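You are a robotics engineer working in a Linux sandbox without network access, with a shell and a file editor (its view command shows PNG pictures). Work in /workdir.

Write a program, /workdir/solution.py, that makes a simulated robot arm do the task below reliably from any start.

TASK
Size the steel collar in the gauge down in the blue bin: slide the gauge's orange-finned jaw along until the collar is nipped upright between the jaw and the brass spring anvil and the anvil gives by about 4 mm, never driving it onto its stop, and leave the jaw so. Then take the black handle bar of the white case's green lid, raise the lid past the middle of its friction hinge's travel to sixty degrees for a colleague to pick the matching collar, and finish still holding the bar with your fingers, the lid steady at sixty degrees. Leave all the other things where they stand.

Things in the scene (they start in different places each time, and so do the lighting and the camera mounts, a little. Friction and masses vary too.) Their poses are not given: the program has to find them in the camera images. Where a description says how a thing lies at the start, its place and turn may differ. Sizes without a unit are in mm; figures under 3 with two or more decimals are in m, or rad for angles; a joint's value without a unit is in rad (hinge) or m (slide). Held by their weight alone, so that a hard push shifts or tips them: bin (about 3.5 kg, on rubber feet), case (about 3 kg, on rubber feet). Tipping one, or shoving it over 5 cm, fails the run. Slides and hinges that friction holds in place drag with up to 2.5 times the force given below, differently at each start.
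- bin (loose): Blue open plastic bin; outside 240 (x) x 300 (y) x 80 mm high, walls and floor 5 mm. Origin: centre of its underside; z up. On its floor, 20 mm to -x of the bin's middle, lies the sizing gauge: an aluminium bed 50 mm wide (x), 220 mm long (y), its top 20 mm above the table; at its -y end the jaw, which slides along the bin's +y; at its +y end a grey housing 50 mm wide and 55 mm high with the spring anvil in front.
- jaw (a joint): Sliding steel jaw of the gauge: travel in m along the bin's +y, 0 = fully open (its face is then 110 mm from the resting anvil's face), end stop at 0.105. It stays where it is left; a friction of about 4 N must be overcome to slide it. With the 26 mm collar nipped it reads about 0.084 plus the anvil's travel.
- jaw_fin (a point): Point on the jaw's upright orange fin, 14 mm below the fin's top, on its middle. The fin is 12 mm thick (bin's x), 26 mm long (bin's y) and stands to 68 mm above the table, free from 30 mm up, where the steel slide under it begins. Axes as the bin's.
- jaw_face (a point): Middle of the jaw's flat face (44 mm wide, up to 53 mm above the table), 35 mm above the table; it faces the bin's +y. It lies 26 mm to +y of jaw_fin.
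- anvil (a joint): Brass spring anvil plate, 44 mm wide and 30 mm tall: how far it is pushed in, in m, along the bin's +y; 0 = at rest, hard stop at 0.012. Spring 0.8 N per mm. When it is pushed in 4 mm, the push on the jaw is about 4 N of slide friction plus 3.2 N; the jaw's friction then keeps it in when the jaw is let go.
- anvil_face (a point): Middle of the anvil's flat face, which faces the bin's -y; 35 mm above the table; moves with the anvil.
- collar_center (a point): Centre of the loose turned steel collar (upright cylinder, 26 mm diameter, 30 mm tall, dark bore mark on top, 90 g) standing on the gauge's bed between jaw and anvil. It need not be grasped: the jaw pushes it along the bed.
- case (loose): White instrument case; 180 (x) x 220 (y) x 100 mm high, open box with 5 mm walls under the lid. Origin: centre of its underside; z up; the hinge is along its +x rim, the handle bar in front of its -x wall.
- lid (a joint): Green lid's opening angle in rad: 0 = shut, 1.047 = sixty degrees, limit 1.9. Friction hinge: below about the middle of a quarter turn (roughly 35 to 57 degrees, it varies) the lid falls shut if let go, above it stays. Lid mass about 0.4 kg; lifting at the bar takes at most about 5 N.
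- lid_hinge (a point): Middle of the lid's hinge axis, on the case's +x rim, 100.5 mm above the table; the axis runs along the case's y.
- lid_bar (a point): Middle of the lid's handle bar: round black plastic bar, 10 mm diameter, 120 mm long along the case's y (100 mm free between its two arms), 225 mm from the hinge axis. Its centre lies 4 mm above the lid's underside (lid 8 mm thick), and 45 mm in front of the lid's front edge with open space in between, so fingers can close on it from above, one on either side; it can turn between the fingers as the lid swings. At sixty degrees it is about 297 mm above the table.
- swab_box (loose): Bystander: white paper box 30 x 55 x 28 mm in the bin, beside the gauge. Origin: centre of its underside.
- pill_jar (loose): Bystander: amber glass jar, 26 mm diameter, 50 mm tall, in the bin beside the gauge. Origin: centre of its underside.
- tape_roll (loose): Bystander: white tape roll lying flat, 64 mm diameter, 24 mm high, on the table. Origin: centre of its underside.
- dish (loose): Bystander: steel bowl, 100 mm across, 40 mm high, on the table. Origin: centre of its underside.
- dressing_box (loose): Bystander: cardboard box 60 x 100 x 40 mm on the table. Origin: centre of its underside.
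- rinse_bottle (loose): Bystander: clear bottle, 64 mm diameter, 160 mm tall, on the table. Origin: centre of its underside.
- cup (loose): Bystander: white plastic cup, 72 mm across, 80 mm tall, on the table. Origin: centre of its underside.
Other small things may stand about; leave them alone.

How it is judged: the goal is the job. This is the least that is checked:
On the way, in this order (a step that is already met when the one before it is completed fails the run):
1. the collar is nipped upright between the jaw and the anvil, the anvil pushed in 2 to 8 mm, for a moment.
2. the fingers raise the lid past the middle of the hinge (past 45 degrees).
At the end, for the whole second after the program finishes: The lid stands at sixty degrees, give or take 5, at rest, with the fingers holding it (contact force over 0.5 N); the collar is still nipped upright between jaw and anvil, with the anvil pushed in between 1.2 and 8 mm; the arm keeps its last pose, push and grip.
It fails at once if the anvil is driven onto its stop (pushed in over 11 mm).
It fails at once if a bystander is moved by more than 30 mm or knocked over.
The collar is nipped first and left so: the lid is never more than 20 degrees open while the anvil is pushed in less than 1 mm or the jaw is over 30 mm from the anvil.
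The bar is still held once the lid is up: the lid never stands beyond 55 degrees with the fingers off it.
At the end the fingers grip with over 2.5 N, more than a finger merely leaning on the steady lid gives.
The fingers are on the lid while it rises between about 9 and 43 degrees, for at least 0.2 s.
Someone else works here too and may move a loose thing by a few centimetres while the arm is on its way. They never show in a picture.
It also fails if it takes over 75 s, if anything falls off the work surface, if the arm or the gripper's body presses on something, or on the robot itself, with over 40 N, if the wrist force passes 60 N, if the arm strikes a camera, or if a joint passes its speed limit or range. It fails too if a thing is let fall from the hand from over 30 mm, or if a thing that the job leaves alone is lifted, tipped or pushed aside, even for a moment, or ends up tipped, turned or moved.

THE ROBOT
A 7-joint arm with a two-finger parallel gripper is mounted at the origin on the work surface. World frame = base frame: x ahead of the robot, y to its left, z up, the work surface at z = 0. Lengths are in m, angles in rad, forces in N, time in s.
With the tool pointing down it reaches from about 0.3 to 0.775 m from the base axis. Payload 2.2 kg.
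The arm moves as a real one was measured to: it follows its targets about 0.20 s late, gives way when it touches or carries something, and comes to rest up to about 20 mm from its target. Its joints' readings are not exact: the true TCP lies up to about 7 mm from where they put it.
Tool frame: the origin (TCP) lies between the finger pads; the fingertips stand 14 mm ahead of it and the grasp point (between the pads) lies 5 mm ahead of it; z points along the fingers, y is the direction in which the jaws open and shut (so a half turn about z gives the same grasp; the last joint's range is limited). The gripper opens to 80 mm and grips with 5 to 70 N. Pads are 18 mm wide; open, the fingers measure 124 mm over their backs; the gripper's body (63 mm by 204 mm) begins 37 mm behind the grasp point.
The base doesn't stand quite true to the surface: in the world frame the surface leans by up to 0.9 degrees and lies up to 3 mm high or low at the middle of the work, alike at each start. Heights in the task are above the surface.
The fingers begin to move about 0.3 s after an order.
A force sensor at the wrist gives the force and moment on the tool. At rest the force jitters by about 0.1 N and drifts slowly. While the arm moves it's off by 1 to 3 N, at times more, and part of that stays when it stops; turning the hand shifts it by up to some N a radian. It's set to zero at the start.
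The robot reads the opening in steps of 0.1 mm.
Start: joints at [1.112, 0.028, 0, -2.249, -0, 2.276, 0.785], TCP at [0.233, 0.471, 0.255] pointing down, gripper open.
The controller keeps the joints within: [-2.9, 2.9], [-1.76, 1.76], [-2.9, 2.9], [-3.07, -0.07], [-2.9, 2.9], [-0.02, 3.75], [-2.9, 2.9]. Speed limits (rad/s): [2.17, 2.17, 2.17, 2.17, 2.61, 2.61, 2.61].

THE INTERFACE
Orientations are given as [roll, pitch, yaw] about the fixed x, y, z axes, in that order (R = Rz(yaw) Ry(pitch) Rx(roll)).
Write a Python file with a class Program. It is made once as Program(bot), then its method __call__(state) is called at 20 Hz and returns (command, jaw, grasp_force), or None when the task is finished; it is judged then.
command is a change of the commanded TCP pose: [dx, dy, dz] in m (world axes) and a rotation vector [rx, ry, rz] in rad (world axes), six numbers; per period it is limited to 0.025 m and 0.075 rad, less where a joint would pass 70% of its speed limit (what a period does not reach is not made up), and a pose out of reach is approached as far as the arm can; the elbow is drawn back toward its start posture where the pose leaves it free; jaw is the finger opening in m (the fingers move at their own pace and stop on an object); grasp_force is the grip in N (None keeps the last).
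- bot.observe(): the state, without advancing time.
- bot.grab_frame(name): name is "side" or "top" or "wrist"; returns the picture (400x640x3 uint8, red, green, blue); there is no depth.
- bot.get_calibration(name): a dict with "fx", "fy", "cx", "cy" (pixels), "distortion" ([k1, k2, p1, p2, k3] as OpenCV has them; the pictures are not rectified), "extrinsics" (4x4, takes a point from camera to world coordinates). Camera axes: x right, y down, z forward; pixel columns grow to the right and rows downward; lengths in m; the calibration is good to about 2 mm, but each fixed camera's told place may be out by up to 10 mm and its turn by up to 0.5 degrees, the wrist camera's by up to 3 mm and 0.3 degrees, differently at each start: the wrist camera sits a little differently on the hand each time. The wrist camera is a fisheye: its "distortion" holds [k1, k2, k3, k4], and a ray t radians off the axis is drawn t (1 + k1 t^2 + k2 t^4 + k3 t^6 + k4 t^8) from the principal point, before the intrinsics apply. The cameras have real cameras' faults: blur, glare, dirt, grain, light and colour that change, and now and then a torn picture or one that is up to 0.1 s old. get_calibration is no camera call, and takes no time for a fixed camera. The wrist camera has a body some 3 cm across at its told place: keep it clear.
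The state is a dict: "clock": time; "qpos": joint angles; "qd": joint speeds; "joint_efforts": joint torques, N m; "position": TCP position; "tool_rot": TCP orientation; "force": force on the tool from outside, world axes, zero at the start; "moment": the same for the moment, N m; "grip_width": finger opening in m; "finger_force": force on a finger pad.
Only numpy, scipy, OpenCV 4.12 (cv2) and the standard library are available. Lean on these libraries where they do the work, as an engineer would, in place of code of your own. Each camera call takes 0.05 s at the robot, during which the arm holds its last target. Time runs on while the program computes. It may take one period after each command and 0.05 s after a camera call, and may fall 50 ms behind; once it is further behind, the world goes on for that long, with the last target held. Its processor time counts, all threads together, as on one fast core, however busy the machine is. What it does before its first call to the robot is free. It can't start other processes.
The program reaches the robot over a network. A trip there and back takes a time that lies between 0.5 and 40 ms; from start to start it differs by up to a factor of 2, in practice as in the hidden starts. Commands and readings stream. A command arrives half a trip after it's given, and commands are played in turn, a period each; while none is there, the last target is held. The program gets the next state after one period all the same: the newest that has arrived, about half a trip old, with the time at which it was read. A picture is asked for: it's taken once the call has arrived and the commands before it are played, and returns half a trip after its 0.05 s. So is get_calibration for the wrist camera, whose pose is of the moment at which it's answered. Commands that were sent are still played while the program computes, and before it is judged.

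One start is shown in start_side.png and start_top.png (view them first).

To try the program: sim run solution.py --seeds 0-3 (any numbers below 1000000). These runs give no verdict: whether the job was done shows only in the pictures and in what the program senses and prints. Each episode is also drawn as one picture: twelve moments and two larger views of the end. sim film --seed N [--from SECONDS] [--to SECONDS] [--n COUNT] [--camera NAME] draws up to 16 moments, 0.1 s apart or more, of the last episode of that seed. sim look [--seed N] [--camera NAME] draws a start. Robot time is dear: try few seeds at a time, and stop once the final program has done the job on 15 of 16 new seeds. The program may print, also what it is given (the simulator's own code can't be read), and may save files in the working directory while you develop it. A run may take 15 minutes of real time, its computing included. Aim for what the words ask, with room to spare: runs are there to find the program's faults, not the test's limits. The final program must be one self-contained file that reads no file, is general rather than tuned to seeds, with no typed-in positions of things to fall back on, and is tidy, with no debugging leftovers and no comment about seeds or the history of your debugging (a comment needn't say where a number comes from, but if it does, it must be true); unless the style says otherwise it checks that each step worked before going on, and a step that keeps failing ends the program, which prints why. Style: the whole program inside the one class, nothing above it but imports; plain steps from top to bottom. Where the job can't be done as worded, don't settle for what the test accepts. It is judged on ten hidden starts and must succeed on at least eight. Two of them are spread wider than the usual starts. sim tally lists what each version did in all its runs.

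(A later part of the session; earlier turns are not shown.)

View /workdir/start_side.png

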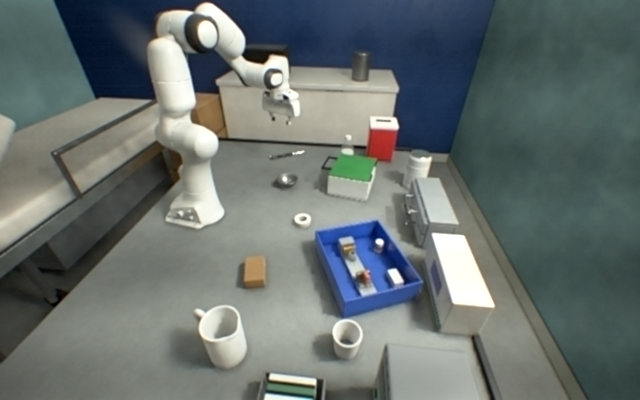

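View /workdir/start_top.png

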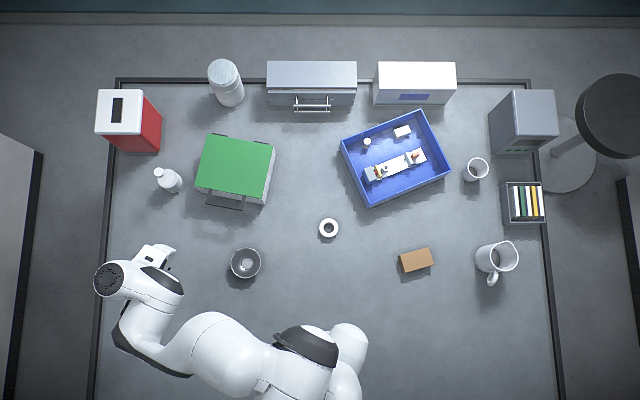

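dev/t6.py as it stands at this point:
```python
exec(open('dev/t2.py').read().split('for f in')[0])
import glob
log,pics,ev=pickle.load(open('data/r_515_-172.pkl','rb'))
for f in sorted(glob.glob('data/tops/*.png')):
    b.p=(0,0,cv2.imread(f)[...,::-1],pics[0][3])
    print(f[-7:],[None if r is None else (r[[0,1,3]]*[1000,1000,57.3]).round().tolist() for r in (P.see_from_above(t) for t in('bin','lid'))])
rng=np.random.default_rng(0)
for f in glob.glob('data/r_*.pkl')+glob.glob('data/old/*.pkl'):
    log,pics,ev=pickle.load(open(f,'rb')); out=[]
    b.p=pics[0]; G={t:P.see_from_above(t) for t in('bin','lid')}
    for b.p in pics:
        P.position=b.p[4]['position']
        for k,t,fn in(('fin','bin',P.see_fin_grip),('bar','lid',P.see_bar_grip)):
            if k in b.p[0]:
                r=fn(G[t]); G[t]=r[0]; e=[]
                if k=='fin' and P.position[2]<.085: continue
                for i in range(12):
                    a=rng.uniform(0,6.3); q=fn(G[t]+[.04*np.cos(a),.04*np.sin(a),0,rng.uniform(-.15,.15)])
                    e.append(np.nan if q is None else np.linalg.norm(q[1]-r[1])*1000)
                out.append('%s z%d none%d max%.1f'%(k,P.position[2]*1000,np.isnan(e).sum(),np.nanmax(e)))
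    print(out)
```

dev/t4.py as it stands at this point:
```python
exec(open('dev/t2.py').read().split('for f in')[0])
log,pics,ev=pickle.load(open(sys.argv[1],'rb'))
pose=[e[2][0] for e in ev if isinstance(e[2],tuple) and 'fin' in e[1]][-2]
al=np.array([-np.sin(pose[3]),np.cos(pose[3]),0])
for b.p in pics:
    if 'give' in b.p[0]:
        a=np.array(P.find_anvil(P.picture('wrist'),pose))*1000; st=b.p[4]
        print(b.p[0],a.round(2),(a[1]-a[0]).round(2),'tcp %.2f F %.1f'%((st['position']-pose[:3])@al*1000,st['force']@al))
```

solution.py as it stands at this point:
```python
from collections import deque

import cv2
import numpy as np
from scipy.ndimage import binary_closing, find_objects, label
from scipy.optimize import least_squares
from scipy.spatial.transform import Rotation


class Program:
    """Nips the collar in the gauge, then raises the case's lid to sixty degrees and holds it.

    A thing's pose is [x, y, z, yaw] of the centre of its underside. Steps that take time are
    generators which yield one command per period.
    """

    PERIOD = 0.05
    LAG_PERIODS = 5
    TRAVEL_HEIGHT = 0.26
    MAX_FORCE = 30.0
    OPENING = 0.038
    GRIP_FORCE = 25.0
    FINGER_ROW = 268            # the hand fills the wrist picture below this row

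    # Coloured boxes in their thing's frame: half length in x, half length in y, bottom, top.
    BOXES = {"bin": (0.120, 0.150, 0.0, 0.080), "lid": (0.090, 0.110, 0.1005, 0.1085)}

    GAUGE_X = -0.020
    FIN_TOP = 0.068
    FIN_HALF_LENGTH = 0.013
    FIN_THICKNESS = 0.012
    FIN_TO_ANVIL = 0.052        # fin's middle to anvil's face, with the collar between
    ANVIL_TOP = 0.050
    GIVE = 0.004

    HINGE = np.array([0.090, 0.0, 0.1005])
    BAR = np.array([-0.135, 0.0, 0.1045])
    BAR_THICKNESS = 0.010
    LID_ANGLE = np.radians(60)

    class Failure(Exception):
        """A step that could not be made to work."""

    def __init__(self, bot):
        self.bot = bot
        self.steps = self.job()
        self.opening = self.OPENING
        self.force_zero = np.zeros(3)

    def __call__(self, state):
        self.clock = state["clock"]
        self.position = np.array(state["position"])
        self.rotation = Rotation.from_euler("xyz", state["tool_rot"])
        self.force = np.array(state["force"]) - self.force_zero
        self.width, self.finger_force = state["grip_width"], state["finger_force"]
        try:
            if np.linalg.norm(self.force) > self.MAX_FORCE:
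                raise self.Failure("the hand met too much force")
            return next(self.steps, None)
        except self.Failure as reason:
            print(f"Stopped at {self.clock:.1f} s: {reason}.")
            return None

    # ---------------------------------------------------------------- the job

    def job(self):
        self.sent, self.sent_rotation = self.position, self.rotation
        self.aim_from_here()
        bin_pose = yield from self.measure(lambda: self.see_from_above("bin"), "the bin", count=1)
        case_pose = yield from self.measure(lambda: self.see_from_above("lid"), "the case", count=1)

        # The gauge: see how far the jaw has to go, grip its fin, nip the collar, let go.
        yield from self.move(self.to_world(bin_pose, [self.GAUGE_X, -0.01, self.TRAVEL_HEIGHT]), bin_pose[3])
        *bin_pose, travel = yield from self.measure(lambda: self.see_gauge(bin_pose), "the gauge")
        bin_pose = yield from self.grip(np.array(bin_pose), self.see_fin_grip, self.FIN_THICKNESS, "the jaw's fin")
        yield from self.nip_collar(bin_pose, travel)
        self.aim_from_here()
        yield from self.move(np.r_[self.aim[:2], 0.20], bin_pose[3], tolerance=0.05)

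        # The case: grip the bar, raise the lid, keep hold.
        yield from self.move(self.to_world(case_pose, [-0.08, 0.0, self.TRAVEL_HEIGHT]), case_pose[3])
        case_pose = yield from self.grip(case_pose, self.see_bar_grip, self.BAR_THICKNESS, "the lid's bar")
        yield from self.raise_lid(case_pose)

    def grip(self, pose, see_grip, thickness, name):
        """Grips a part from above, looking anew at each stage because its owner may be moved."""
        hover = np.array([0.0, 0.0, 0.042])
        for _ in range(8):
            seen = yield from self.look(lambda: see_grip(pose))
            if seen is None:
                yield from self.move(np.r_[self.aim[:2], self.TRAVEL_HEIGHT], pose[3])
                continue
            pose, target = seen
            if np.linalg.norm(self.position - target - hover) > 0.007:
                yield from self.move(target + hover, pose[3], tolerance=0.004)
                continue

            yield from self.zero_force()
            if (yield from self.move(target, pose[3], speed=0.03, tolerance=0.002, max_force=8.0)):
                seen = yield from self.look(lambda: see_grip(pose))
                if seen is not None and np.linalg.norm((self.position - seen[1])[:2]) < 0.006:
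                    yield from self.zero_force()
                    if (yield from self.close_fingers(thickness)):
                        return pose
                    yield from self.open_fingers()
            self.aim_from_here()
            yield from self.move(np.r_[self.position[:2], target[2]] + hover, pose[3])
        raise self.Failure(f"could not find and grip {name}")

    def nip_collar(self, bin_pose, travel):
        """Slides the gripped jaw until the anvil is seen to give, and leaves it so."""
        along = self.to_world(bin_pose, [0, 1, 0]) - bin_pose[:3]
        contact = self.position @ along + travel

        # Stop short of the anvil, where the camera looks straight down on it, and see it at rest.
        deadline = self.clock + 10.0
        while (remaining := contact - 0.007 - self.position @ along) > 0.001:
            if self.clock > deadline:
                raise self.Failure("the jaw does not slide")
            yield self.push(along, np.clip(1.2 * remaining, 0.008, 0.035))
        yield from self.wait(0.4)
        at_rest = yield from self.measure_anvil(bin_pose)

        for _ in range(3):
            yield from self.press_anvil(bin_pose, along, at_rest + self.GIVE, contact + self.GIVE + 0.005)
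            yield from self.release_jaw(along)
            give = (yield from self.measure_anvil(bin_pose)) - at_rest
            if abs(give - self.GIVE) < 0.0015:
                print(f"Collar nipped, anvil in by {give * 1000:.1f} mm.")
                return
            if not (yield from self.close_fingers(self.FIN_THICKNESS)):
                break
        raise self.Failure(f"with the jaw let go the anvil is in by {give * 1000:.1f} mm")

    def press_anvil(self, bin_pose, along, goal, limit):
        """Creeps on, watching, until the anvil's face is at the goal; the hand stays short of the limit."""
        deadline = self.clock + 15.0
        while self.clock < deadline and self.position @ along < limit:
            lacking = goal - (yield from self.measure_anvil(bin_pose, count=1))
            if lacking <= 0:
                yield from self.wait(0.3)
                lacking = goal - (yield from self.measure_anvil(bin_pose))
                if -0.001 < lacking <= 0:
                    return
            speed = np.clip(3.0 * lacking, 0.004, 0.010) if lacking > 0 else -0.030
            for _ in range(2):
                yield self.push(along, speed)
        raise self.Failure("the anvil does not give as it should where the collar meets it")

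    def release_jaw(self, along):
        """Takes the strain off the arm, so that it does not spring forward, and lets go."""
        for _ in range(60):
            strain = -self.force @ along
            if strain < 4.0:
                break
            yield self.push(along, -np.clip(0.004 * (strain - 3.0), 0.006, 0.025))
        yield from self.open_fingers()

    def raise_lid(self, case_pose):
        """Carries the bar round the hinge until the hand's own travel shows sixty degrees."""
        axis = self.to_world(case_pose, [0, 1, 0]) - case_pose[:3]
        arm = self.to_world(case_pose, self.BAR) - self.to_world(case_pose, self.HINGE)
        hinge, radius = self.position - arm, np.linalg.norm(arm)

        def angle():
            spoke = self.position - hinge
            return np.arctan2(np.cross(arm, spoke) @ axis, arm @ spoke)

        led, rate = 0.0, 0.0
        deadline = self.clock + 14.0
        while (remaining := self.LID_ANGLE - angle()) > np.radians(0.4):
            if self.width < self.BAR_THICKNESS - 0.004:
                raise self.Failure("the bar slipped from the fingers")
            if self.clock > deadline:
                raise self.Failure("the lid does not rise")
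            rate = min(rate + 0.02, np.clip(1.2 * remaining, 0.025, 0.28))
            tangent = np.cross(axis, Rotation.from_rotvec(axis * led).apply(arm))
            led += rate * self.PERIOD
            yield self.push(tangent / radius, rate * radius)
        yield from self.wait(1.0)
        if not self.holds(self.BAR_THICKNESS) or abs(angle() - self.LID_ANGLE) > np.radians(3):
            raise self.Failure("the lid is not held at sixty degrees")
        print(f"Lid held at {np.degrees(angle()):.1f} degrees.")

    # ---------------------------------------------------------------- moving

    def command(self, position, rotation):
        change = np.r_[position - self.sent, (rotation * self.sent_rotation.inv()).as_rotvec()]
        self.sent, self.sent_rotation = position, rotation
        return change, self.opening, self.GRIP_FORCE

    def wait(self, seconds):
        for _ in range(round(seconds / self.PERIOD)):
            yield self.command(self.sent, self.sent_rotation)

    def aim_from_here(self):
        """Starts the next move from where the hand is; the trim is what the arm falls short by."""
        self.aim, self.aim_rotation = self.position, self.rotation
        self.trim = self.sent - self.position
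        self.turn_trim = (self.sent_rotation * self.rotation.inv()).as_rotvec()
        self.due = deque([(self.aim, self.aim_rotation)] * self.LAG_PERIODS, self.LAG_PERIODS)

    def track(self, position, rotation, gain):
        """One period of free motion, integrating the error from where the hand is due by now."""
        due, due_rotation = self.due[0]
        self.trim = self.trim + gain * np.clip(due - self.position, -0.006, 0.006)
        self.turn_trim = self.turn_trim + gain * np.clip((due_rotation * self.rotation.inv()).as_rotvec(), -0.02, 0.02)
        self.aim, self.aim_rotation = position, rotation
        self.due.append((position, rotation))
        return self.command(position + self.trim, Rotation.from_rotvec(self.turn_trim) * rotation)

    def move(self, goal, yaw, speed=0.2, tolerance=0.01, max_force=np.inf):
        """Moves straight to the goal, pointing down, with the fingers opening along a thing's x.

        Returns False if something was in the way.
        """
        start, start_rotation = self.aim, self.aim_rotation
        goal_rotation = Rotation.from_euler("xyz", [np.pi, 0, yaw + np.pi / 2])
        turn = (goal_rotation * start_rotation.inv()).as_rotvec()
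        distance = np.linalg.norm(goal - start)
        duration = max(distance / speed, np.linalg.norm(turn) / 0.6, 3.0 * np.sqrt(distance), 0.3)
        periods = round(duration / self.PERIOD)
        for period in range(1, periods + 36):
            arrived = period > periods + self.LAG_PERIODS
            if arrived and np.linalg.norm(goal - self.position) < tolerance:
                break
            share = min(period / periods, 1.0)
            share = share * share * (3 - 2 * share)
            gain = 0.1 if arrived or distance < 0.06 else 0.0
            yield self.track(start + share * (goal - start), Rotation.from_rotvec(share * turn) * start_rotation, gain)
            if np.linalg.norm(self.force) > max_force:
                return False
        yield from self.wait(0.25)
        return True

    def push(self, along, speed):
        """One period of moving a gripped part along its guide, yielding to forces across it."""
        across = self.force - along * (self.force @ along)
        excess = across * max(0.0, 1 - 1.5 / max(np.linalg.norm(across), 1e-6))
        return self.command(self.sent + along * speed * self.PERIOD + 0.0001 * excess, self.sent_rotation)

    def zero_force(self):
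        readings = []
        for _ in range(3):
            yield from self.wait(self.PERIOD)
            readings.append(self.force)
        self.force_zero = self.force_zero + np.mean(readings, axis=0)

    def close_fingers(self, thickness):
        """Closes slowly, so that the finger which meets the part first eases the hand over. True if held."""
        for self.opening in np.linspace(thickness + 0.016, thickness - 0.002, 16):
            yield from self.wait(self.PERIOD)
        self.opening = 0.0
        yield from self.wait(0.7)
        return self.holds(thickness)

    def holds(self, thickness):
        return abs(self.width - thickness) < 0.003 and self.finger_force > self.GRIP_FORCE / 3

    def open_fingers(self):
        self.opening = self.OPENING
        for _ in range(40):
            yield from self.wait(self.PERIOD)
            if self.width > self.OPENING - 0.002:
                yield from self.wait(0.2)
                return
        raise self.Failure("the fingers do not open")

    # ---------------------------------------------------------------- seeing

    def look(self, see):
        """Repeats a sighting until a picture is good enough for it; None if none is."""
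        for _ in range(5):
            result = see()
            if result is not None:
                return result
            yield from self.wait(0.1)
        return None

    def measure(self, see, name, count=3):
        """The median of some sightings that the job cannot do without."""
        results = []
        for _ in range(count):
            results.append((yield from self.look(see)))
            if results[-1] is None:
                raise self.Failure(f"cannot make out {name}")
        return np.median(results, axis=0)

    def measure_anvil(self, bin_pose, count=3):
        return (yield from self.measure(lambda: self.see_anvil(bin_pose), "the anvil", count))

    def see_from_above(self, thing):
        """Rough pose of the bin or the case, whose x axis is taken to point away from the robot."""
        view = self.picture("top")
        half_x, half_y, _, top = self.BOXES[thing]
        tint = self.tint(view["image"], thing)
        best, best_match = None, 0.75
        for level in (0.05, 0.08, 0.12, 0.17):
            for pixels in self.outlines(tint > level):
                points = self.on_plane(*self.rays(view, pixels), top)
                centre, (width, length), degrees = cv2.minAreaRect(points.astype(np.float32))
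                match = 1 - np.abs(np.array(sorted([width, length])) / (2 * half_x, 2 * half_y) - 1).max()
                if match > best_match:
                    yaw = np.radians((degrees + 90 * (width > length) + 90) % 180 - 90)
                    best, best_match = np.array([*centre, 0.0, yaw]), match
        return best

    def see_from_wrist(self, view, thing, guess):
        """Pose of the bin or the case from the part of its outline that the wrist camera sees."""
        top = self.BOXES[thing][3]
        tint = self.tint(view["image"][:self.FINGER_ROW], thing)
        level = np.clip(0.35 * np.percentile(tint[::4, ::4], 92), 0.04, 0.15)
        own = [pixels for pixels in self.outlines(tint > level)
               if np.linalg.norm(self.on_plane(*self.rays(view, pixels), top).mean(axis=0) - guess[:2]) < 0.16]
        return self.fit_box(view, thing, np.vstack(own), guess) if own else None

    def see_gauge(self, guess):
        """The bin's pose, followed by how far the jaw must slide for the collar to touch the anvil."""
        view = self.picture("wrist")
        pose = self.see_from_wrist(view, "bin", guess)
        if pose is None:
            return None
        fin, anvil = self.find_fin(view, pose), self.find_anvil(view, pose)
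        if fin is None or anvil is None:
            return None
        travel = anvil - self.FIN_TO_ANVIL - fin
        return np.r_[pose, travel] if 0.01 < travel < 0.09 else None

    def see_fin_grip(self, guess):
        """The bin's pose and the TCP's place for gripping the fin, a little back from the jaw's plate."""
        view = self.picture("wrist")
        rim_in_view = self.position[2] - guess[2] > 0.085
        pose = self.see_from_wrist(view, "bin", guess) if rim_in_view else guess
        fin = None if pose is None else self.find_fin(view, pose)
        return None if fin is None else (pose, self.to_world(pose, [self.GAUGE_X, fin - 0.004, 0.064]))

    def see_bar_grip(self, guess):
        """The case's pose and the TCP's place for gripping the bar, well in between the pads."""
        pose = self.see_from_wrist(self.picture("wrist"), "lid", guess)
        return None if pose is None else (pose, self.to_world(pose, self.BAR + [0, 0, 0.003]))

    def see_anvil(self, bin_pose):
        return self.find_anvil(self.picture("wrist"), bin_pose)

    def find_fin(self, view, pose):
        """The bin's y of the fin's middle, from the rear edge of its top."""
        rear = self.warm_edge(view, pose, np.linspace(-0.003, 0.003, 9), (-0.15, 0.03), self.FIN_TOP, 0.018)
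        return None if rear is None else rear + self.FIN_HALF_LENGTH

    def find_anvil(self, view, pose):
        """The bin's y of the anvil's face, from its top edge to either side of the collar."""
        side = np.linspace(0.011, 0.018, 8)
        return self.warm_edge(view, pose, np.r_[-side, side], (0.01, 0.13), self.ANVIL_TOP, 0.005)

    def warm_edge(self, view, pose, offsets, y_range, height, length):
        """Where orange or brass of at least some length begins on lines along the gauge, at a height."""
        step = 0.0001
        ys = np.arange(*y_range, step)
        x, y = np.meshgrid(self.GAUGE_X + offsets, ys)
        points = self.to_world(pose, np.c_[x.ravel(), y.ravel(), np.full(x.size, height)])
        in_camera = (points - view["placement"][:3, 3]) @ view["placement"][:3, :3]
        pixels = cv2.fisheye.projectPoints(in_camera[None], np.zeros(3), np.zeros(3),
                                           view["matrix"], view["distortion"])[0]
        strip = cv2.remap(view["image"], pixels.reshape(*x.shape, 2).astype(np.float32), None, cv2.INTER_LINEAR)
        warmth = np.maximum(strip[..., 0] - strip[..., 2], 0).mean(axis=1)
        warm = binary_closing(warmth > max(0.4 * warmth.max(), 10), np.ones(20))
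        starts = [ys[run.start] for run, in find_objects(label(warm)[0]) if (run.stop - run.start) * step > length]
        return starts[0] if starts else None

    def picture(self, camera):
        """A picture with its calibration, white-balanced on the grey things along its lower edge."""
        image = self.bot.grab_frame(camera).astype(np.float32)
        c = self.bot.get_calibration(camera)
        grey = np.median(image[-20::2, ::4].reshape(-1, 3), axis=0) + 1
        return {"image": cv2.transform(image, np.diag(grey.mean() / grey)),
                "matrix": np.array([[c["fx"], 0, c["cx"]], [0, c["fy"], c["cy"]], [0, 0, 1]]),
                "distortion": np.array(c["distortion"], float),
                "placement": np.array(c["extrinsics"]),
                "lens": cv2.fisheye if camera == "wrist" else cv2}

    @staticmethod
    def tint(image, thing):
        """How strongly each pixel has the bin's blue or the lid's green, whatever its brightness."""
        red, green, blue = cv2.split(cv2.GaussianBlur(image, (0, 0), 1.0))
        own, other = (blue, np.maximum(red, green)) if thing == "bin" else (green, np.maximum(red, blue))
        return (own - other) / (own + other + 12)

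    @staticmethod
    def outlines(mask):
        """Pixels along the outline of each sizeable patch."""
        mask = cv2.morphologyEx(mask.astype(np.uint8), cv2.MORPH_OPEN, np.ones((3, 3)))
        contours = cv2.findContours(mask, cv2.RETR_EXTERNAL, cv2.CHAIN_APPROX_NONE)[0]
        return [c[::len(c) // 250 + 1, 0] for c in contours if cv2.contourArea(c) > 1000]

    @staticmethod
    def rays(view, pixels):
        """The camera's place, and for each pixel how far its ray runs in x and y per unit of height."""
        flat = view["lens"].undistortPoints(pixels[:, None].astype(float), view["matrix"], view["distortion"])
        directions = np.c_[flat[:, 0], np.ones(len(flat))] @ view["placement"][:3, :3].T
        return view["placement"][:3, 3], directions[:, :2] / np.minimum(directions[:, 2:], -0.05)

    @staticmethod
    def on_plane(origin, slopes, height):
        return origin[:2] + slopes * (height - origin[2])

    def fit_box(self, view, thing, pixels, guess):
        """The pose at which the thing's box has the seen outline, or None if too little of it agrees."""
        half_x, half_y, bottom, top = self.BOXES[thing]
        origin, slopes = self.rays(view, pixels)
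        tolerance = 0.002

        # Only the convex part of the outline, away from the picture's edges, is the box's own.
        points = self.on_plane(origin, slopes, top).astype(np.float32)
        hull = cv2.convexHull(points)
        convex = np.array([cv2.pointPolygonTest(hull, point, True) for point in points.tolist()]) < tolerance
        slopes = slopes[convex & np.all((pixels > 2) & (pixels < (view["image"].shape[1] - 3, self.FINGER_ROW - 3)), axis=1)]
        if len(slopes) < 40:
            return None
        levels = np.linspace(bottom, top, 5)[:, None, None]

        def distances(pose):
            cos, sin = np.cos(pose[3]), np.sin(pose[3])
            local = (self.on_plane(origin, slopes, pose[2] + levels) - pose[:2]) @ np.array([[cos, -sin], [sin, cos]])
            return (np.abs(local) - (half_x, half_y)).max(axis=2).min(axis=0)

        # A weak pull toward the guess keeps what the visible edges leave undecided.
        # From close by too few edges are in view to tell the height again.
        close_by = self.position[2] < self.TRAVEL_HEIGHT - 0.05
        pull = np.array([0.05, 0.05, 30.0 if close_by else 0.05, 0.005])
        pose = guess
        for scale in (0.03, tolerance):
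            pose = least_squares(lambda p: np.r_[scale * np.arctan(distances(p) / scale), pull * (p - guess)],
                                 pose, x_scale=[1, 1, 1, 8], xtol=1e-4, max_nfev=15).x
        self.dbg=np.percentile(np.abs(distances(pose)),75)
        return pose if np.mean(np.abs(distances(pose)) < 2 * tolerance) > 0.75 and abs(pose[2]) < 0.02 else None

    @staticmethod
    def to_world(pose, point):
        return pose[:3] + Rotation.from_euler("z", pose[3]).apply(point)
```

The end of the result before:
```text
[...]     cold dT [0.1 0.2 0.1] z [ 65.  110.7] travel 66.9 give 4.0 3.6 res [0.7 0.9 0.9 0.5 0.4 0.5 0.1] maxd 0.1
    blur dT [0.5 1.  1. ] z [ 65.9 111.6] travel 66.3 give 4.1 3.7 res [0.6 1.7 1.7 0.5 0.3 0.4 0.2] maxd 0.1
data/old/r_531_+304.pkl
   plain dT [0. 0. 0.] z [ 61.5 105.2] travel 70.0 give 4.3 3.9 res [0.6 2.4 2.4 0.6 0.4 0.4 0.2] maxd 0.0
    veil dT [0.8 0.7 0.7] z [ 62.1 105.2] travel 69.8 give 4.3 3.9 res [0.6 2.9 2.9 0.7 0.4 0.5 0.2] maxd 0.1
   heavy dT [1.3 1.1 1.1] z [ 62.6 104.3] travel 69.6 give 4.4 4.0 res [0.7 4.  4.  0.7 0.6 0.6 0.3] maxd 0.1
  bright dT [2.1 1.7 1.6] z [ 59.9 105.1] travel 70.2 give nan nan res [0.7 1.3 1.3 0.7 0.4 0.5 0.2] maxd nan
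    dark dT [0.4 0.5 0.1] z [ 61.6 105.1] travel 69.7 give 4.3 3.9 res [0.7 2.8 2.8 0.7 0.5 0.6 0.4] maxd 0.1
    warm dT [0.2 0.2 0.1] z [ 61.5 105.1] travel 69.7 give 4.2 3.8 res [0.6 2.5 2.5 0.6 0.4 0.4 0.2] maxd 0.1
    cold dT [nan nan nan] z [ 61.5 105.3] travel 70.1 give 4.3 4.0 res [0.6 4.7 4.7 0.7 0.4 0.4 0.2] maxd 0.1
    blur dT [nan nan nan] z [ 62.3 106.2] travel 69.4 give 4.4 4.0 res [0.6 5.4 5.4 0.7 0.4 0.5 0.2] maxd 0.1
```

```bash
cd /workdir; python3 - <<'E'
s=open('solution.py').read()
def rep(a,b):
    global s
    assert s.count(a)==1,a
    s=s.replace(a,b)
rep('''        # From close by too few edges are in view to tell the height again.
        close_by = self.position[2] < self.TRAVEL_HEIGHT - 0.05
        pull = np.array([0.05, 0.05, 30.0 if close_by else 0.05, 0.005])''','''        # From close by the lid shows too few edges to tell its height again.
        keep_height = thing == "lid" and self.position[2] < self.TRAVEL_HEIGHT - 0.05
        pull = np.array([0.05, 0.05, 30.0 if keep_height else 0.2, 0.005])''')
open('solution.py','w').write(s)
E
python3 dev/t8.py | awk '/nan/ || /plain/ || /blur/'; sed -i '/self.dbg=/d' solution.py; python3 dev/t6.py | tail -11; cat solution.py; awk 'length>120' solution.py
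```

```text
   plain dT [0. 0. 0.] z [ 64.5 111.8] travel 72.2 give 4.0 3.5 res [0.7 1.  1.  0.7 0.8 0.7 0.4] maxd 0.0
    blur dT [1.  0.4 1.3] z [ 65.1 113.1] travel 71.6 give 4.0 3.4 res [0.7 0.9 0.9 0.6 0.7 0.6 0.4] maxd 0.1
   plain dT [0. 0. 0.] z [ 67.5 108.9] travel 82.2 give 3.3 3.3 res [1.3 1.5 1.5 0.6 0.9 0.2] maxd 0.0
    blur dT [0.8 0.5 1. ] z [ 68.  109.9] travel 81.3 give 3.4 3.4 res [1.5 1.6 1.6 0.7 0.7 0.2] maxd 0.1
   plain dT [0. 0. 0.] z [ 67.9 108.6] travel 73.6 give 4.6 3.9 res [1.2 1.6 1.6 0.4 0.4 0.4 0.2] maxd 0.0
    blur dT [0.4 0.4 1.1] z [ 69.1 109.2] travel 72.5 give 4.7 3.8 res [1.1 1.6 1.6 0.4 0.4 0.3 0.2] maxd 0.1
   plain dT [0. 0. 0.] z [ 68.7 107.6] travel 71.6 give 4.2 3.6 res [1.  0.7 0.7 0.7 0.4 0.2] maxd 0.0
  bright dT [nan nan nan] z [ 69.5 108. ] travel 71.3 give 4.5 4.1 res [1.5 0.3 0.3 0.6 0.4 0.3] maxd 0.5
    blur dT [0.8 1.2 1.7] z [ 70.4 108.5] travel 70.5 give 4.3 3.8 res [1.2 1.1 1.1 0.9 0.3 0.2] maxd 0.2
   plain dT [0. 0. 0.] z [ 67.  111.5] travel 81.3 give 4.2 3.7 res [1.  1.2 1.2 0.7 0.7 0.2] maxd 0.0
  bright dT [3.4 3.5 4.7] z [ 62.4 111.5] travel 78.8 give 0.8 3.2 res [1.1 1.4 1.4 0.8 0.7 0.2] maxd nan
    blur dT [0.8 0.9 1.1] z [ 67.9 112.6] travel 79.9 give 4.1 3.5 res [1.  1.1 1.1 0.9 0.6 0.2] maxd 0.2
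   plain dT [0. 0. 0.] z [ 65.9 105.6] travel 58.7 give 3.7 3.3 res [1.1 1.2 1.2 0.6 0.4 0.3] maxd 0.0
    blur dT [0.5 0.5 0.8] z [ 66.6 106.3] travel 58.2 give 3.6 3.2 res [1.2 1.2 1.2 0.6 0.5 0.3] maxd 0.1
   plain dT [0. 0. 0.] z [ 67.5 108.8] travel 82.2 give 4.0 3.7 res [1.3 1.4 1.4 0.6 0.8 0.2] maxd 0.0
    blur dT [0.7 0.5 0.9] z [ 68.  109.7] travel 81.3 give 4.1 3.7 res [1.5 1.4 1.4 0.7 0.8 0.2] maxd 0.1
   plain dT [0. 0. 0.] z [ 66.7 107. ] travel 83.8 give 2.4 2.0 res [0.9 1.3 1.2 1.2 0.5 0.5 0.2] maxd 0.0
    blur dT [0.7 1.1 0.9] z [ 67.6 107.9] travel 82.3 give 2.5 2.0 res [0.9 1.3 1.1 1.1 0.5 0.3 0.2] maxd 0.1
   plain dT [0. 0. 0.] z [ 64.9 110.7] travel 67.1 give 4.0 3.5 res [0.6 0.8 0.8 0.5 0.3 0.5 0.2] maxd 0.0
    blur dT [0.5 0.4 1. ] z [ 65.9 111.6] travel 66.3 give 4.0 3.6 res [0.6 0.8 0.8 0.5 0.3 0.4 0.2] maxd 0.1
   plain dT [0. 0. 0.] z [ 61.5 105.2] travel 70.0 give 4.2 3.8 res [0.6 0.4 0.4 0.7 0.4 0.4 0.2] maxd 0.0
    blur dT [0.7 0.5 1. ] z [ 62.3 106.2] travel 69.4 give 4.2 3.7 res [0.6 0.5 0.5 0.7 0.4 0.5 0.2] maxd 0.1
139.png [[542.0, 315.0, -27.0], [527.0, -134.0, -3.0]]
['fin z257 none0 max0.0', 'fin z104 none0 max0.1', 'bar z258 none0 max0.0', 'bar z154 none0 max0.0', 'bar z154 none0 max0.0', 'bar z111 none0 max0.0']
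['fin z257 none0 max0.2', 'fin z111 none0 max0.1', 'bar z262 none0 max0.0', 'bar z152 none0 max0.0', 'bar z108 none0 max0.0']
['fin z256 none0 max0.0', 'fin z110 none0 max3.0', 'bar z258 none0 max0.0', 'bar z151 none0 max0.0', 'bar z150 none0 max0.0', 'bar z108 none0 max0.0']
['fin z257 none0 max0.0', 'fin z110 none0 max0.1', 'bar z260 none0 max0.0', 'bar z150 none0 max0.0', 'bar z106 none0 max0.0']
['fin z257 none0 max0.0', 'fin z109 none0 max0.0', 'bar z257 none0 max0.0', 'bar z152 none0 max0.0', 'bar z111 none0 max0.0']
['fin z258 none0 max0.0', 'fin z109 none0 max0.1', 'bar z256 none0 max0.0', 'bar z145 none0 max0.0', 'bar z107 none0 max0.0']
['fin z257 none0 max0.2', 'fin z111 none0 max0.1', 'bar z262 none0 max0.0', 'bar z152 none0 max0.0', 'bar z110 none0 max0.0']
['fin z260 none0 max0.0', 'fin z104 none0 max0.0', 'fin z106 none0 max0.1', 'bar z259 none0 max0.0', 'bar z149 none0 max0.0', 'bar z108 none0 max0.0']
['fin z257 none0 max0.0', 'fin z105 none0 max0.1', 'bar z260 none0 max0.0', 'bar z154 none0 max0.0', 'bar z152 none0 max0.0', 'bar z111 none0 max0.0']
['fin z257 none0 max0.0', 'fin z101 none0 max0.0', 'bar z254 none0 max0.0', 'bar z148 none0 max0.0', 'bar z153 none0 max0.0', 'bar z105 none0 max0.0']
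from collections import deque

import cv2
import numpy as np
from scipy.ndimage import binary_closing, find_objects, label
from scipy.optimize import least_squares
from scipy.spatial.transform import Rotation


class Program:
    """Nips the collar in the gauge, then raises the case's lid to sixty degrees and holds it.

    A thing's pose is [x, y, z, yaw] of the centre of its underside. Steps that take time are
    generators which yield one command per period.
    """

    PERIOD = 0.05
    LAG_PERIODS = 5
    TRAVEL_HEIGHT = 0.26
    MAX_FORCE = 30.0
    OPENING = 0.038
    GRIP_FORCE = 25.0
    FINGER_ROW = 268            # the hand fills the wrist picture below this row

    # Coloured boxes in their thing's frame: half length in x, half length in y, bottom, top.
    BOXES = {"bin": (0.120, 0.150, 0.0, 0.080), "lid": (0.090, 0.110, 0.1005, 0.1085)}

    GAUGE_X = -0.020
    FIN_TOP = 0.068
    FIN_HALF_LENGTH = 0.013
    FIN_THICKNESS = 0.012
    FIN_TO_ANVIL = 0.052        # fin's middle to anvil's face, with the collar between
    ANVIL_TOP = 0.050
    GIVE = 0.004

    HINGE = np.array([0.090, 0.0, 0.1005])
    BAR = np.array([-0.135, 0.0, 0.1045])
    BAR_THICKNESS = 0.010
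    LID_ANGLE = np.radians(60)

    class Failure(Exception):
        """A step that could not be made to work."""

    def __init__(self, bot):
        self.bot = bot
        self.steps = self.job()
        self.opening = self.OPENING
        self.force_zero = np.zeros(3)

    def __call__(self, state):
        self.clock = state["clock"]
        self.position = np.array(state["position"])
        self.rotation = Rotation.from_euler("xyz", state["tool_rot"])
        self.force = np.array(state["force"]) - self.force_zero
        self.width, self.finger_force = state["grip_width"], state["finger_force"]
        try:
            if np.linalg.norm(self.force) > self.MAX_FORCE:
                raise self.Failure("the hand met too much force")
            return next(self.steps, None)
        except self.Failure as reason:
            print(f"Stopped at {self.clock:.1f} s: {reason}.")
            return None

    # ---------------------------------------------------------------- the job

    def job(self):
        self.sent, self.sent_rotation = self.position, self.rotation
        self.aim_from_here()
        bin_pose = yield from self.measure(lambda: self.see_from_above("bin"), "the bin", count=1)
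        case_pose = yield from self.measure(lambda: self.see_from_above("lid"), "the case", count=1)

        # The gauge: see how far the jaw has to go, grip its fin, nip the collar, let go.
        yield from self.move(self.to_world(bin_pose, [self.GAUGE_X, -0.01, self.TRAVEL_HEIGHT]), bin_pose[3])
        *bin_pose, travel = yield from self.measure(lambda: self.see_gauge(bin_pose), "the gauge")
        bin_pose = yield from self.grip(np.array(bin_pose), self.see_fin_grip, self.FIN_THICKNESS, "the jaw's fin")
        yield from self.nip_collar(bin_pose, travel)
        self.aim_from_here()
        yield from self.move(np.r_[self.aim[:2], 0.20], bin_pose[3], tolerance=0.05)

        # The case: grip the bar, raise the lid, keep hold.
        yield from self.move(self.to_world(case_pose, [-0.08, 0.0, self.TRAVEL_HEIGHT]), case_pose[3])
        case_pose = yield from self.grip(case_pose, self.see_bar_grip, self.BAR_THICKNESS, "the lid's bar")
        yield from self.raise_lid(case_pose)

    def grip(self, pose, see_grip, thickness, name):
        """Grips a part from above, looking anew at each stage because its owner may be moved."""
        hover = np.array([0.0, 0.0, 0.042])
        for _ in range(8):
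            seen = yield from self.look(lambda: see_grip(pose))
            if seen is None:
                yield from self.move(np.r_[self.aim[:2], self.TRAVEL_HEIGHT], pose[3])
                continue
            pose, target = seen
            if np.linalg.norm(self.position - target - hover) > 0.007:
                yield from self.move(target + hover, pose[3], tolerance=0.004)
                continue

            yield from self.zero_force()
            if (yield from self.move(target, pose[3], speed=0.03, tolerance=0.002, max_force=8.0)):
                seen = yield from self.look(lambda: see_grip(pose))
                if seen is not None and np.linalg.norm((self.position - seen[1])[:2]) < 0.006:
                    yield from self.zero_force()
                    if (yield from self.close_fingers(thickness)):
                        return pose
                    yield from self.open_fingers()
            self.aim_from_here()
            yield from self.move(np.r_[self.position[:2], target[2]] + hover, pose[3])
        raise self.Failure(f"could not find and grip {name}")

    def nip_collar(self, bin_pose, travel):
        """Slides the gripped jaw until the anvil is seen to give, and leaves it so."""
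        along = self.to_world(bin_pose, [0, 1, 0]) - bin_pose[:3]
        contact = self.position @ along + travel

        # Stop short of the anvil, where the camera looks straight down on it, and see it at rest.
        deadline = self.clock + 10.0
        while (remaining := contact - 0.007 - self.position @ along) > 0.001:
            if self.clock > deadline:
                raise self.Failure("the jaw does not slide")
            yield self.push(along, np.clip(1.2 * remaining, 0.008, 0.035))
        yield from self.wait(0.4)
        at_rest = yield from self.measure_anvil(bin_pose)

        for _ in range(3):
            yield from self.press_anvil(bin_pose, along, at_rest + self.GIVE, contact + self.GIVE + 0.005)
            yield from self.release_jaw(along)
            give = (yield from self.measure_anvil(bin_pose)) - at_rest
            if abs(give - self.GIVE) < 0.0015:
                print(f"Collar nipped, anvil in by {give * 1000:.1f} mm.")
                return
            if not (yield from self.close_fingers(self.FIN_THICKNESS)):
                break
        raise self.Failure(f"with the jaw let go the anvil is in by {give * 1000:.1f} mm")

    def press_anvil(self, bin_pose, along, goal, limit):
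        """Creeps on, watching, until the anvil's face is at the goal; the hand stays short of the limit."""
        deadline = self.clock + 15.0
        while self.clock < deadline and self.position @ along < limit:
            lacking = goal - (yield from self.measure_anvil(bin_pose, count=1))
            if lacking <= 0:
                yield from self.wait(0.3)
                lacking = goal - (yield from self.measure_anvil(bin_pose))
                if -0.001 < lacking <= 0:
                    return
            speed = np.clip(3.0 * lacking, 0.004, 0.010) if lacking > 0 else -0.030
            for _ in range(2):
                yield self.push(along, speed)
        raise self.Failure("the anvil does not give as it should where the collar meets it")

    def release_jaw(self, along):
        """Takes the strain off the arm, so that it does not spring forward, and lets go."""
        for _ in range(60):
            strain = -self.force @ along
            if strain < 4.0:
                break
            yield self.push(along, -np.clip(0.004 * (strain - 3.0), 0.006, 0.025))
        yield from self.open_fingers()

    def raise_lid(self, case_pose):
        """Carries the bar round the hinge until the hand's own travel shows sixty degrees."""
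        axis = self.to_world(case_pose, [0, 1, 0]) - case_pose[:3]
        arm = self.to_world(case_pose, self.BAR) - self.to_world(case_pose, self.HINGE)
        hinge, radius = self.position - arm, np.linalg.norm(arm)

        def angle():
            spoke = self.position - hinge
            return np.arctan2(np.cross(arm, spoke) @ axis, arm @ spoke)

        led, rate = 0.0, 0.0
        deadline = self.clock + 14.0
        while (remaining := self.LID_ANGLE - angle()) > np.radians(0.4):
            if self.width < self.BAR_THICKNESS - 0.004:
                raise self.Failure("the bar slipped from the fingers")
            if self.clock > deadline:
                raise self.Failure("the lid does not rise")
            rate = min(rate + 0.02, np.clip(1.2 * remaining, 0.025, 0.28))
            tangent = np.cross(axis, Rotation.from_rotvec(axis * led).apply(arm))
            led += rate * self.PERIOD
            yield self.push(tangent / radius, rate * radius)
        yield from self.wait(1.0)
        if not self.holds(self.BAR_THICKNESS) or abs(angle() - self.LID_ANGLE) > np.radians(3):
            raise self.Failure("the lid is not held at sixty degrees")
        print(f"Lid held at {np.degrees(angle()):.1f} degrees.")

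    # ---------------------------------------------------------------- moving

    def command(self, position, rotation):
        change = np.r_[position - self.sent, (rotation * self.sent_rotation.inv()).as_rotvec()]
        self.sent, self.sent_rotation = position, rotation
        return change, self.opening, self.GRIP_FORCE

    def wait(self, seconds):
        for _ in range(round(seconds / self.PERIOD)):
            yield self.command(self.sent, self.sent_rotation)

    def aim_from_here(self):
        """Starts the next move from where the hand is; the trim is what the arm falls short by."""
        self.aim, self.aim_rotation = self.position, self.rotation
        self.trim = self.sent - self.position
        self.turn_trim = (self.sent_rotation * self.rotation.inv()).as_rotvec()
        self.due = deque([(self.aim, self.aim_rotation)] * self.LAG_PERIODS, self.LAG_PERIODS)

    def track(self, position, rotation, gain):
        """One period of free motion, integrating the error from where the hand is due by now."""
        due, due_rotation = self.due[0]
        self.trim = self.trim + gain * np.clip(due - self.position, -0.006, 0.006)
        self.turn_trim = self.turn_trim + gain * np.clip((due_rotation * self.rotation.inv()).as_rotvec(), -0.02, 0.02)
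        self.aim, self.aim_rotation = position, rotation
        self.due.append((position, rotation))
        return self.command(position + self.trim, Rotation.from_rotvec(self.turn_trim) * rotation)

    def move(self, goal, yaw, speed=0.2, tolerance=0.01, max_force=np.inf):
        """Moves straight to the goal, pointing down, with the fingers opening along a thing's x.

        Returns False if something was in the way.
        """
        start, start_rotation = self.aim, self.aim_rotation
        goal_rotation = Rotation.from_euler("xyz", [np.pi, 0, yaw + np.pi / 2])
        turn = (goal_rotation * start_rotation.inv()).as_rotvec()
        distance = np.linalg.norm(goal - start)
        duration = max(distance / speed, np.linalg.norm(turn) / 0.6, 3.0 * np.sqrt(distance), 0.3)
        periods = round(duration / self.PERIOD)
        for period in range(1, periods + 36):
            arrived = period > periods + self.LAG_PERIODS
            if arrived and np.linalg.norm(goal - self.position) < tolerance:
                break
            share = min(period / periods, 1.0)
            share = share * share * (3 - 2 * share)
            gain = 0.1 if arrived or distance < 0.06 else 0.0
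            yield self.track(start + share * (goal - start), Rotation.from_rotvec(share * turn) * start_rotation, gain)
            if np.linalg.norm(self.force) > max_force:
                return False
        yield from self.wait(0.25)
        return True

    def push(self, along, speed):
        """One period of moving a gripped part along its guide, yielding to forces across it."""
        across = self.force - along * (self.force @ along)
        excess = across * max(0.0, 1 - 1.5 / max(np.linalg.norm(across), 1e-6))
        return self.command(self.sent + along * speed * self.PERIOD + 0.0001 * excess, self.sent_rotation)

    def zero_force(self):
        readings = []
        for _ in range(3):
            yield from self.wait(self.PERIOD)
            readings.append(self.force)
        self.force_zero = self.force_zero + np.mean(readings, axis=0)

    def close_fingers(self, thickness):
        """Closes slowly, so that the finger which meets the part first eases the hand over. True if held."""
        for self.opening in np.linspace(thickness + 0.016, thickness - 0.002, 16):
            yield from self.wait(self.PERIOD)
        self.opening = 0.0
        yield from self.wait(0.7)
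        return self.holds(thickness)

    def holds(self, thickness):
        return abs(self.width - thickness) < 0.003 and self.finger_force > self.GRIP_FORCE / 3

    def open_fingers(self):
        self.opening = self.OPENING
        for _ in range(40):
            yield from self.wait(self.PERIOD)
            if self.width > self.OPENING - 0.002:
                yield from self.wait(0.2)
                return
        raise self.Failure("the fingers do not open")

    # ---------------------------------------------------------------- seeing

    def look(self, see):
        """Repeats a sighting until a picture is good enough for it; None if none is."""
        for _ in range(5):
            result = see()
            if result is not None:
                return result
            yield from self.wait(0.1)
        return None

    def measure(self, see, name, count=3):
        """The median of some sightings that the job cannot do without."""
        results = []
        for _ in range(count):
            results.append((yield from self.look(see)))
            if results[-1] is None:
                raise self.Failure(f"cannot make out {name}")
        return np.median(results, axis=0)

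    def measure_anvil(self, bin_pose, count=3):
        return (yield from self.measure(lambda: self.see_anvil(bin_pose), "the anvil", count))

    def see_from_above(self, thing):
        """Rough pose of the bin or the case, whose x axis is taken to point away from the robot."""
        view = self.picture("top")
        half_x, half_y, _, top = self.BOXES[thing]
        tint = self.tint(view["image"], thing)
        best, best_match = None, 0.75
        for level in (0.05, 0.08, 0.12, 0.17):
            for pixels in self.outlines(tint > level):
                points = self.on_plane(*self.rays(view, pixels), top)
                centre, (width, length), degrees = cv2.minAreaRect(points.astype(np.float32))
                match = 1 - np.abs(np.array(sorted([width, length])) / (2 * half_x, 2 * half_y) - 1).max()
                if match > best_match:
                    yaw = np.radians((degrees + 90 * (width > length) + 90) % 180 - 90)
                    best, best_match = np.array([*centre, 0.0, yaw]), match
        return best

    def see_from_wrist(self, view, thing, guess):
        """Pose of the bin or the case from the part of its outline that the wrist camera sees."""
        top = self.BOXES[thing][3]
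        tint = self.tint(view["image"][:self.FINGER_ROW], thing)
        level = np.clip(0.35 * np.percentile(tint[::4, ::4], 92), 0.04, 0.15)
        own = [pixels for pixels in self.outlines(tint > level)
               if np.linalg.norm(self.on_plane(*self.rays(view, pixels), top).mean(axis=0) - guess[:2]) < 0.16]
        return self.fit_box(view, thing, np.vstack(own), guess) if own else None

    def see_gauge(self, guess):
        """The bin's pose, followed by how far the jaw must slide for the collar to touch the anvil."""
        view = self.picture("wrist")
        pose = self.see_from_wrist(view, "bin", guess)
        if pose is None:
            return None
        fin, anvil = self.find_fin(view, pose), self.find_anvil(view, pose)
        if fin is None or anvil is None:
            return None
        travel = anvil - self.FIN_TO_ANVIL - fin
        return np.r_[pose, travel] if 0.01 < travel < 0.09 else None

    def see_fin_grip(self, guess):
        """The bin's pose and the TCP's place for gripping the fin, a little back from the jaw's plate."""
        view = self.picture("wrist")
        rim_in_view = self.position[2] - guess[2] > 0.085
        pose = self.see_from_wrist(view, "bin", guess) if rim_in_view else guess
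        fin = None if pose is None else self.find_fin(view, pose)
        return None if fin is None else (pose, self.to_world(pose, [self.GAUGE_X, fin - 0.004, 0.064]))

    def see_bar_grip(self, guess):
        """The case's pose and the TCP's place for gripping the bar, well in between the pads."""
        pose = self.see_from_wrist(self.picture("wrist"), "lid", guess)
        return None if pose is None else (pose, self.to_world(pose, self.BAR + [0, 0, 0.003]))

    def see_anvil(self, bin_pose):
        return self.find_anvil(self.picture("wrist"), bin_pose)

    def find_fin(self, view, pose):
        """The bin's y of the fin's middle, from the rear edge of its top."""
        rear = self.warm_edge(view, pose, np.linspace(-0.003, 0.003, 9), (-0.15, 0.03), self.FIN_TOP, 0.018)
        return None if rear is None else rear + self.FIN_HALF_LENGTH

    def find_anvil(self, view, pose):
        """The bin's y of the anvil's face, from its top edge to either side of the collar."""
        side = np.linspace(0.011, 0.018, 8)
        return self.warm_edge(view, pose, np.r_[-side, side], (0.01, 0.13), self.ANVIL_TOP, 0.005)

    def warm_edge(self, view, pose, offsets, y_range, height, length):
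        """Where orange or brass of at least some length begins on lines along the gauge, at a height."""
        step = 0.0001
        ys = np.arange(*y_range, step)
        x, y = np.meshgrid(self.GAUGE_X + offsets, ys)
        points = self.to_world(pose, np.c_[x.ravel(), y.ravel(), np.full(x.size, height)])
        in_camera = (points - view["placement"][:3, 3]) @ view["placement"][:3, :3]
        pixels = cv2.fisheye.projectPoints(in_camera[None], np.zeros(3), np.zeros(3),
                                           view["matrix"], view["distortion"])[0]
        strip = cv2.remap(view["image"], pixels.reshape(*x.shape, 2).astype(np.float32), None, cv2.INTER_LINEAR)
        warmth = np.maximum(strip[..., 0] - strip[..., 2], 0).mean(axis=1)
        warm = binary_closing(warmth > max(0.4 * warmth.max(), 10), np.ones(20))
        starts = [ys[run.start] for run, in find_objects(label(warm)[0]) if (run.stop - run.start) * step > length]
        return starts[0] if starts else None

    def picture(self, camera):
        """A picture with its calibration, white-balanced on the grey things along its lower edge."""
        image = self.bot.grab_frame(camera).astype(np.float32)
        c = self.bot.get_calibration(camera)
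        grey = np.median(image[-20::2, ::4].reshape(-1, 3), axis=0) + 1
        return {"image": cv2.transform(image, np.diag(grey.mean() / grey)),
                "matrix": np.array([[c["fx"], 0, c["cx"]], [0, c["fy"], c["cy"]], [0, 0, 1]]),
                "distortion": np.array(c["distortion"], float),
                "placement": np.array(c["extrinsics"]),
                "lens": cv2.fisheye if camera == "wrist" else cv2}

    @staticmethod
    def tint(image, thing):
        """How strongly each pixel has the bin's blue or the lid's green, whatever its brightness."""
        red, green, blue = cv2.split(cv2.GaussianBlur(image, (0, 0), 1.0))
        own, other = (blue, np.maximum(red, green)) if thing == "bin" else (green, np.maximum(red, blue))
        return (own - other) / (own + other + 12)

    @staticmethod
    def outlines(mask):
        """Pixels along the outline of each sizeable patch."""
        mask = cv2.morphologyEx(mask.astype(np.uint8), cv2.MORPH_OPEN, np.ones((3, 3)))
        contours = cv2.findContours(mask, cv2.RETR_EXTERNAL, cv2.CHAIN_APPROX_NONE)[0]
        return [c[::len(c) // 250 + 1, 0] for c in contours if cv2.contourArea(c) > 1000]

    @staticmethod
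    def rays(view, pixels):
        """The camera's place, and for each pixel how far its ray runs in x and y per unit of height."""
        flat = view["lens"].undistortPoints(pixels[:, None].astype(float), view["matrix"], view["distortion"])
        directions = np.c_[flat[:, 0], np.ones(len(flat))] @ view["placement"][:3, :3].T
        return view["placement"][:3, 3], directions[:, :2] / np.minimum(directions[:, 2:], -0.05)

    @staticmethod
    def on_plane(origin, slopes, height):
        return origin[:2] + slopes * (height - origin[2])

    def fit_box(self, view, thing, pixels, guess):
        """The pose at which the thing's box has the seen outline, or None if too little of it agrees."""
        half_x, half_y, bottom, top = self.BOXES[thing]
        origin, slopes = self.rays(view, pixels)
        tolerance = 0.002

        # Only the convex part of the outline, away from the picture's edges, is the box's own.
        points = self.on_plane(origin, slopes, top).astype(np.float32)
        hull = cv2.convexHull(points)
        convex = np.array([cv2.pointPolygonTest(hull, point, True) for point in points.tolist()]) < tolerance
        slopes = slopes[convex & np.all((pixels > 2) & (pixels < (view["image"].shape[1] - 3, self.FINGER_ROW - 3)), axis=1)]
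        if len(slopes) < 40:
            return None
        levels = np.linspace(bottom, top, 5)[:, None, None]

        def distances(pose):
            cos, sin = np.cos(pose[3]), np.sin(pose[3])
            local = (self.on_plane(origin, slopes, pose[2] + levels) - pose[:2]) @ np.array([[cos, -sin], [sin, cos]])
            return (np.abs(local) - (half_x, half_y)).max(axis=2).min(axis=0)

        # A weak pull toward the guess keeps what the visible edges leave undecided.
        # From close by the lid shows too few edges to tell its height again.
        keep_height = thing == "lid" and self.position[2] < self.TRAVEL_HEIGHT - 0.05
        pull = np.array([0.05, 0.05, 30.0 if keep_height else 0.2, 0.005])
        pose = guess
        for scale in (0.03, tolerance):
            pose = least_squares(lambda p: np.r_[scale * np.arctan(distances(p) / scale), pull * (p - guess)],
                                 pose, x_scale=[1, 1, 1, 8], xtol=1e-4, max_nfev=15).x
        return pose if np.mean(np.abs(distances(pose)) < 2 * tolerance) > 0.75 and abs(pose[2]) < 0.02 else None

    @staticmethod
    def to_world(pose, point):
        return pose[:3] + Rotation.from_euler("z", pose[3]).apply(point)
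        slopes = slopes[convex & np.all((pixels > 2) & (pixels < (view["image"].shape[1] - 3, self.FINGER_ROW - 3)), axis=1)]
```

```bash
cd /workdir; python3 - <<'E'
s=open('solution.py').read()
a='''        slopes = slopes[convex & np.all((pixels > 2) & (pixels < (view["image"].shape[1] - 3, self.FINGER_ROW - 3)), axis=1)]
'''
assert a in s
s=s.replace(a,'''        inside = np.all((pixels > 2) & (pixels < (view["image"].shape[1] - 3, self.FINGER_ROW - 3)), axis=1)
        slopes = slopes[convex & inside]
''')
open('solution.py','w').write(s)
E
mv data/r_* data/old/; cat solution.py dev/wrap.py > dev/inj.py; cat >> dev/inj.py <<'E'
    nfin=0; nbar=0; npress=0
    def see_fin_grip(s,g):
        s.nfin+=1; r=super().see_fin_grip(g)
        if s.nfin==1:   # as if the bin were shifted after the first look
            d=np.array([.025,.025,0]); r=(r[0]+np.r_[d,.08],r[1]+d)
        return r
    def see_bar_grip(s,g):
        r=super().see_bar_grip(g)
        if s.position[2]<.125 and s.nbar<5: s.nbar+=1; return None   # lost just before closing
        return r
    def press_anvil(s,p,a,goal,lim):
        s.npress+=1; print('press',s.npress,s.clock)
        yield from super().press_anvil(p,a,goal-(.0025 if s.npress==1 else 0),lim)
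E
sim run dev/inj.py --seeds 10; python3 dev/ang.py data/r_*.pkl; sed -i "s/'give' in/'anvil' in/; s/a=np.array(P.find_anvil(P.picture('wrist'),pose))\*1000/a=np.array([0,P.find_anvil(P.picture('wrist'),pose)])*1000/" dev/t4.py;  python3 dev/t4.py data/r_*.pkl | awk 'NR%4==1'
```

```text
seed 10: stopped at 50.56 s: the program stopped with an error, or used up its computing time (50.56 s)
  peaks (forces smoothed over 0.04 s; joint_speed as a share of its limit): {'wrist_N': 12.33, 'joint_speed': 0.35}
  printed:
    Traceback (most recent call last):
      File "/workdir/dev/inj.py", line 468, in __call__
        pickle.dump((s.log,s.pics,s.ev),open(f,'wb'))
        ~~~~~~~~~~~^^^^^^^^^^^^^^^^^^^^^^^^^^^^^^^^^^
    OSError: [Errno 27] File too large
    press 1 13.45
    press 2 22.325
    Collar nipped, anvil in by 4.0 mm.
      miss 41.5 41.5 see_bar_grip
      miss 41.7 41.7 see_bar_grip
      miss 41.9 41.9 see_bar_grip
      miss 42.0 42.0 see_bar_grip
      miss 42.2 42.2 see_bar_grip
    Stopped at 50.4 s: the bar slipped from the fingers.
    /workdir/data/r_591_+272.pkl
seed 10 drawn, picture: /workdir/pics/film_14_10.png
1 run
Traceback (most recent call last):
  File "/workdir/dev/ang.py", line 7, in <module>
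    log,pics,ev=pickle.load(open(f,'rb'))
                ~~~~~~~~~~~^^^^^^^^^^^^^^
_pickle.UnpicklingError: pickle data was truncated
Traceback (most recent call last):
  File "/workdir/dev/t4.py", line 2, in <module>
    log,pics,ev=pickle.load(open(sys.argv[1],'rb'))
                ~~~~~~~~~~~^^^^^^^^^^^^^^^^^^^^^^^^
_pickle.UnpicklingError: pickle data was truncated
```

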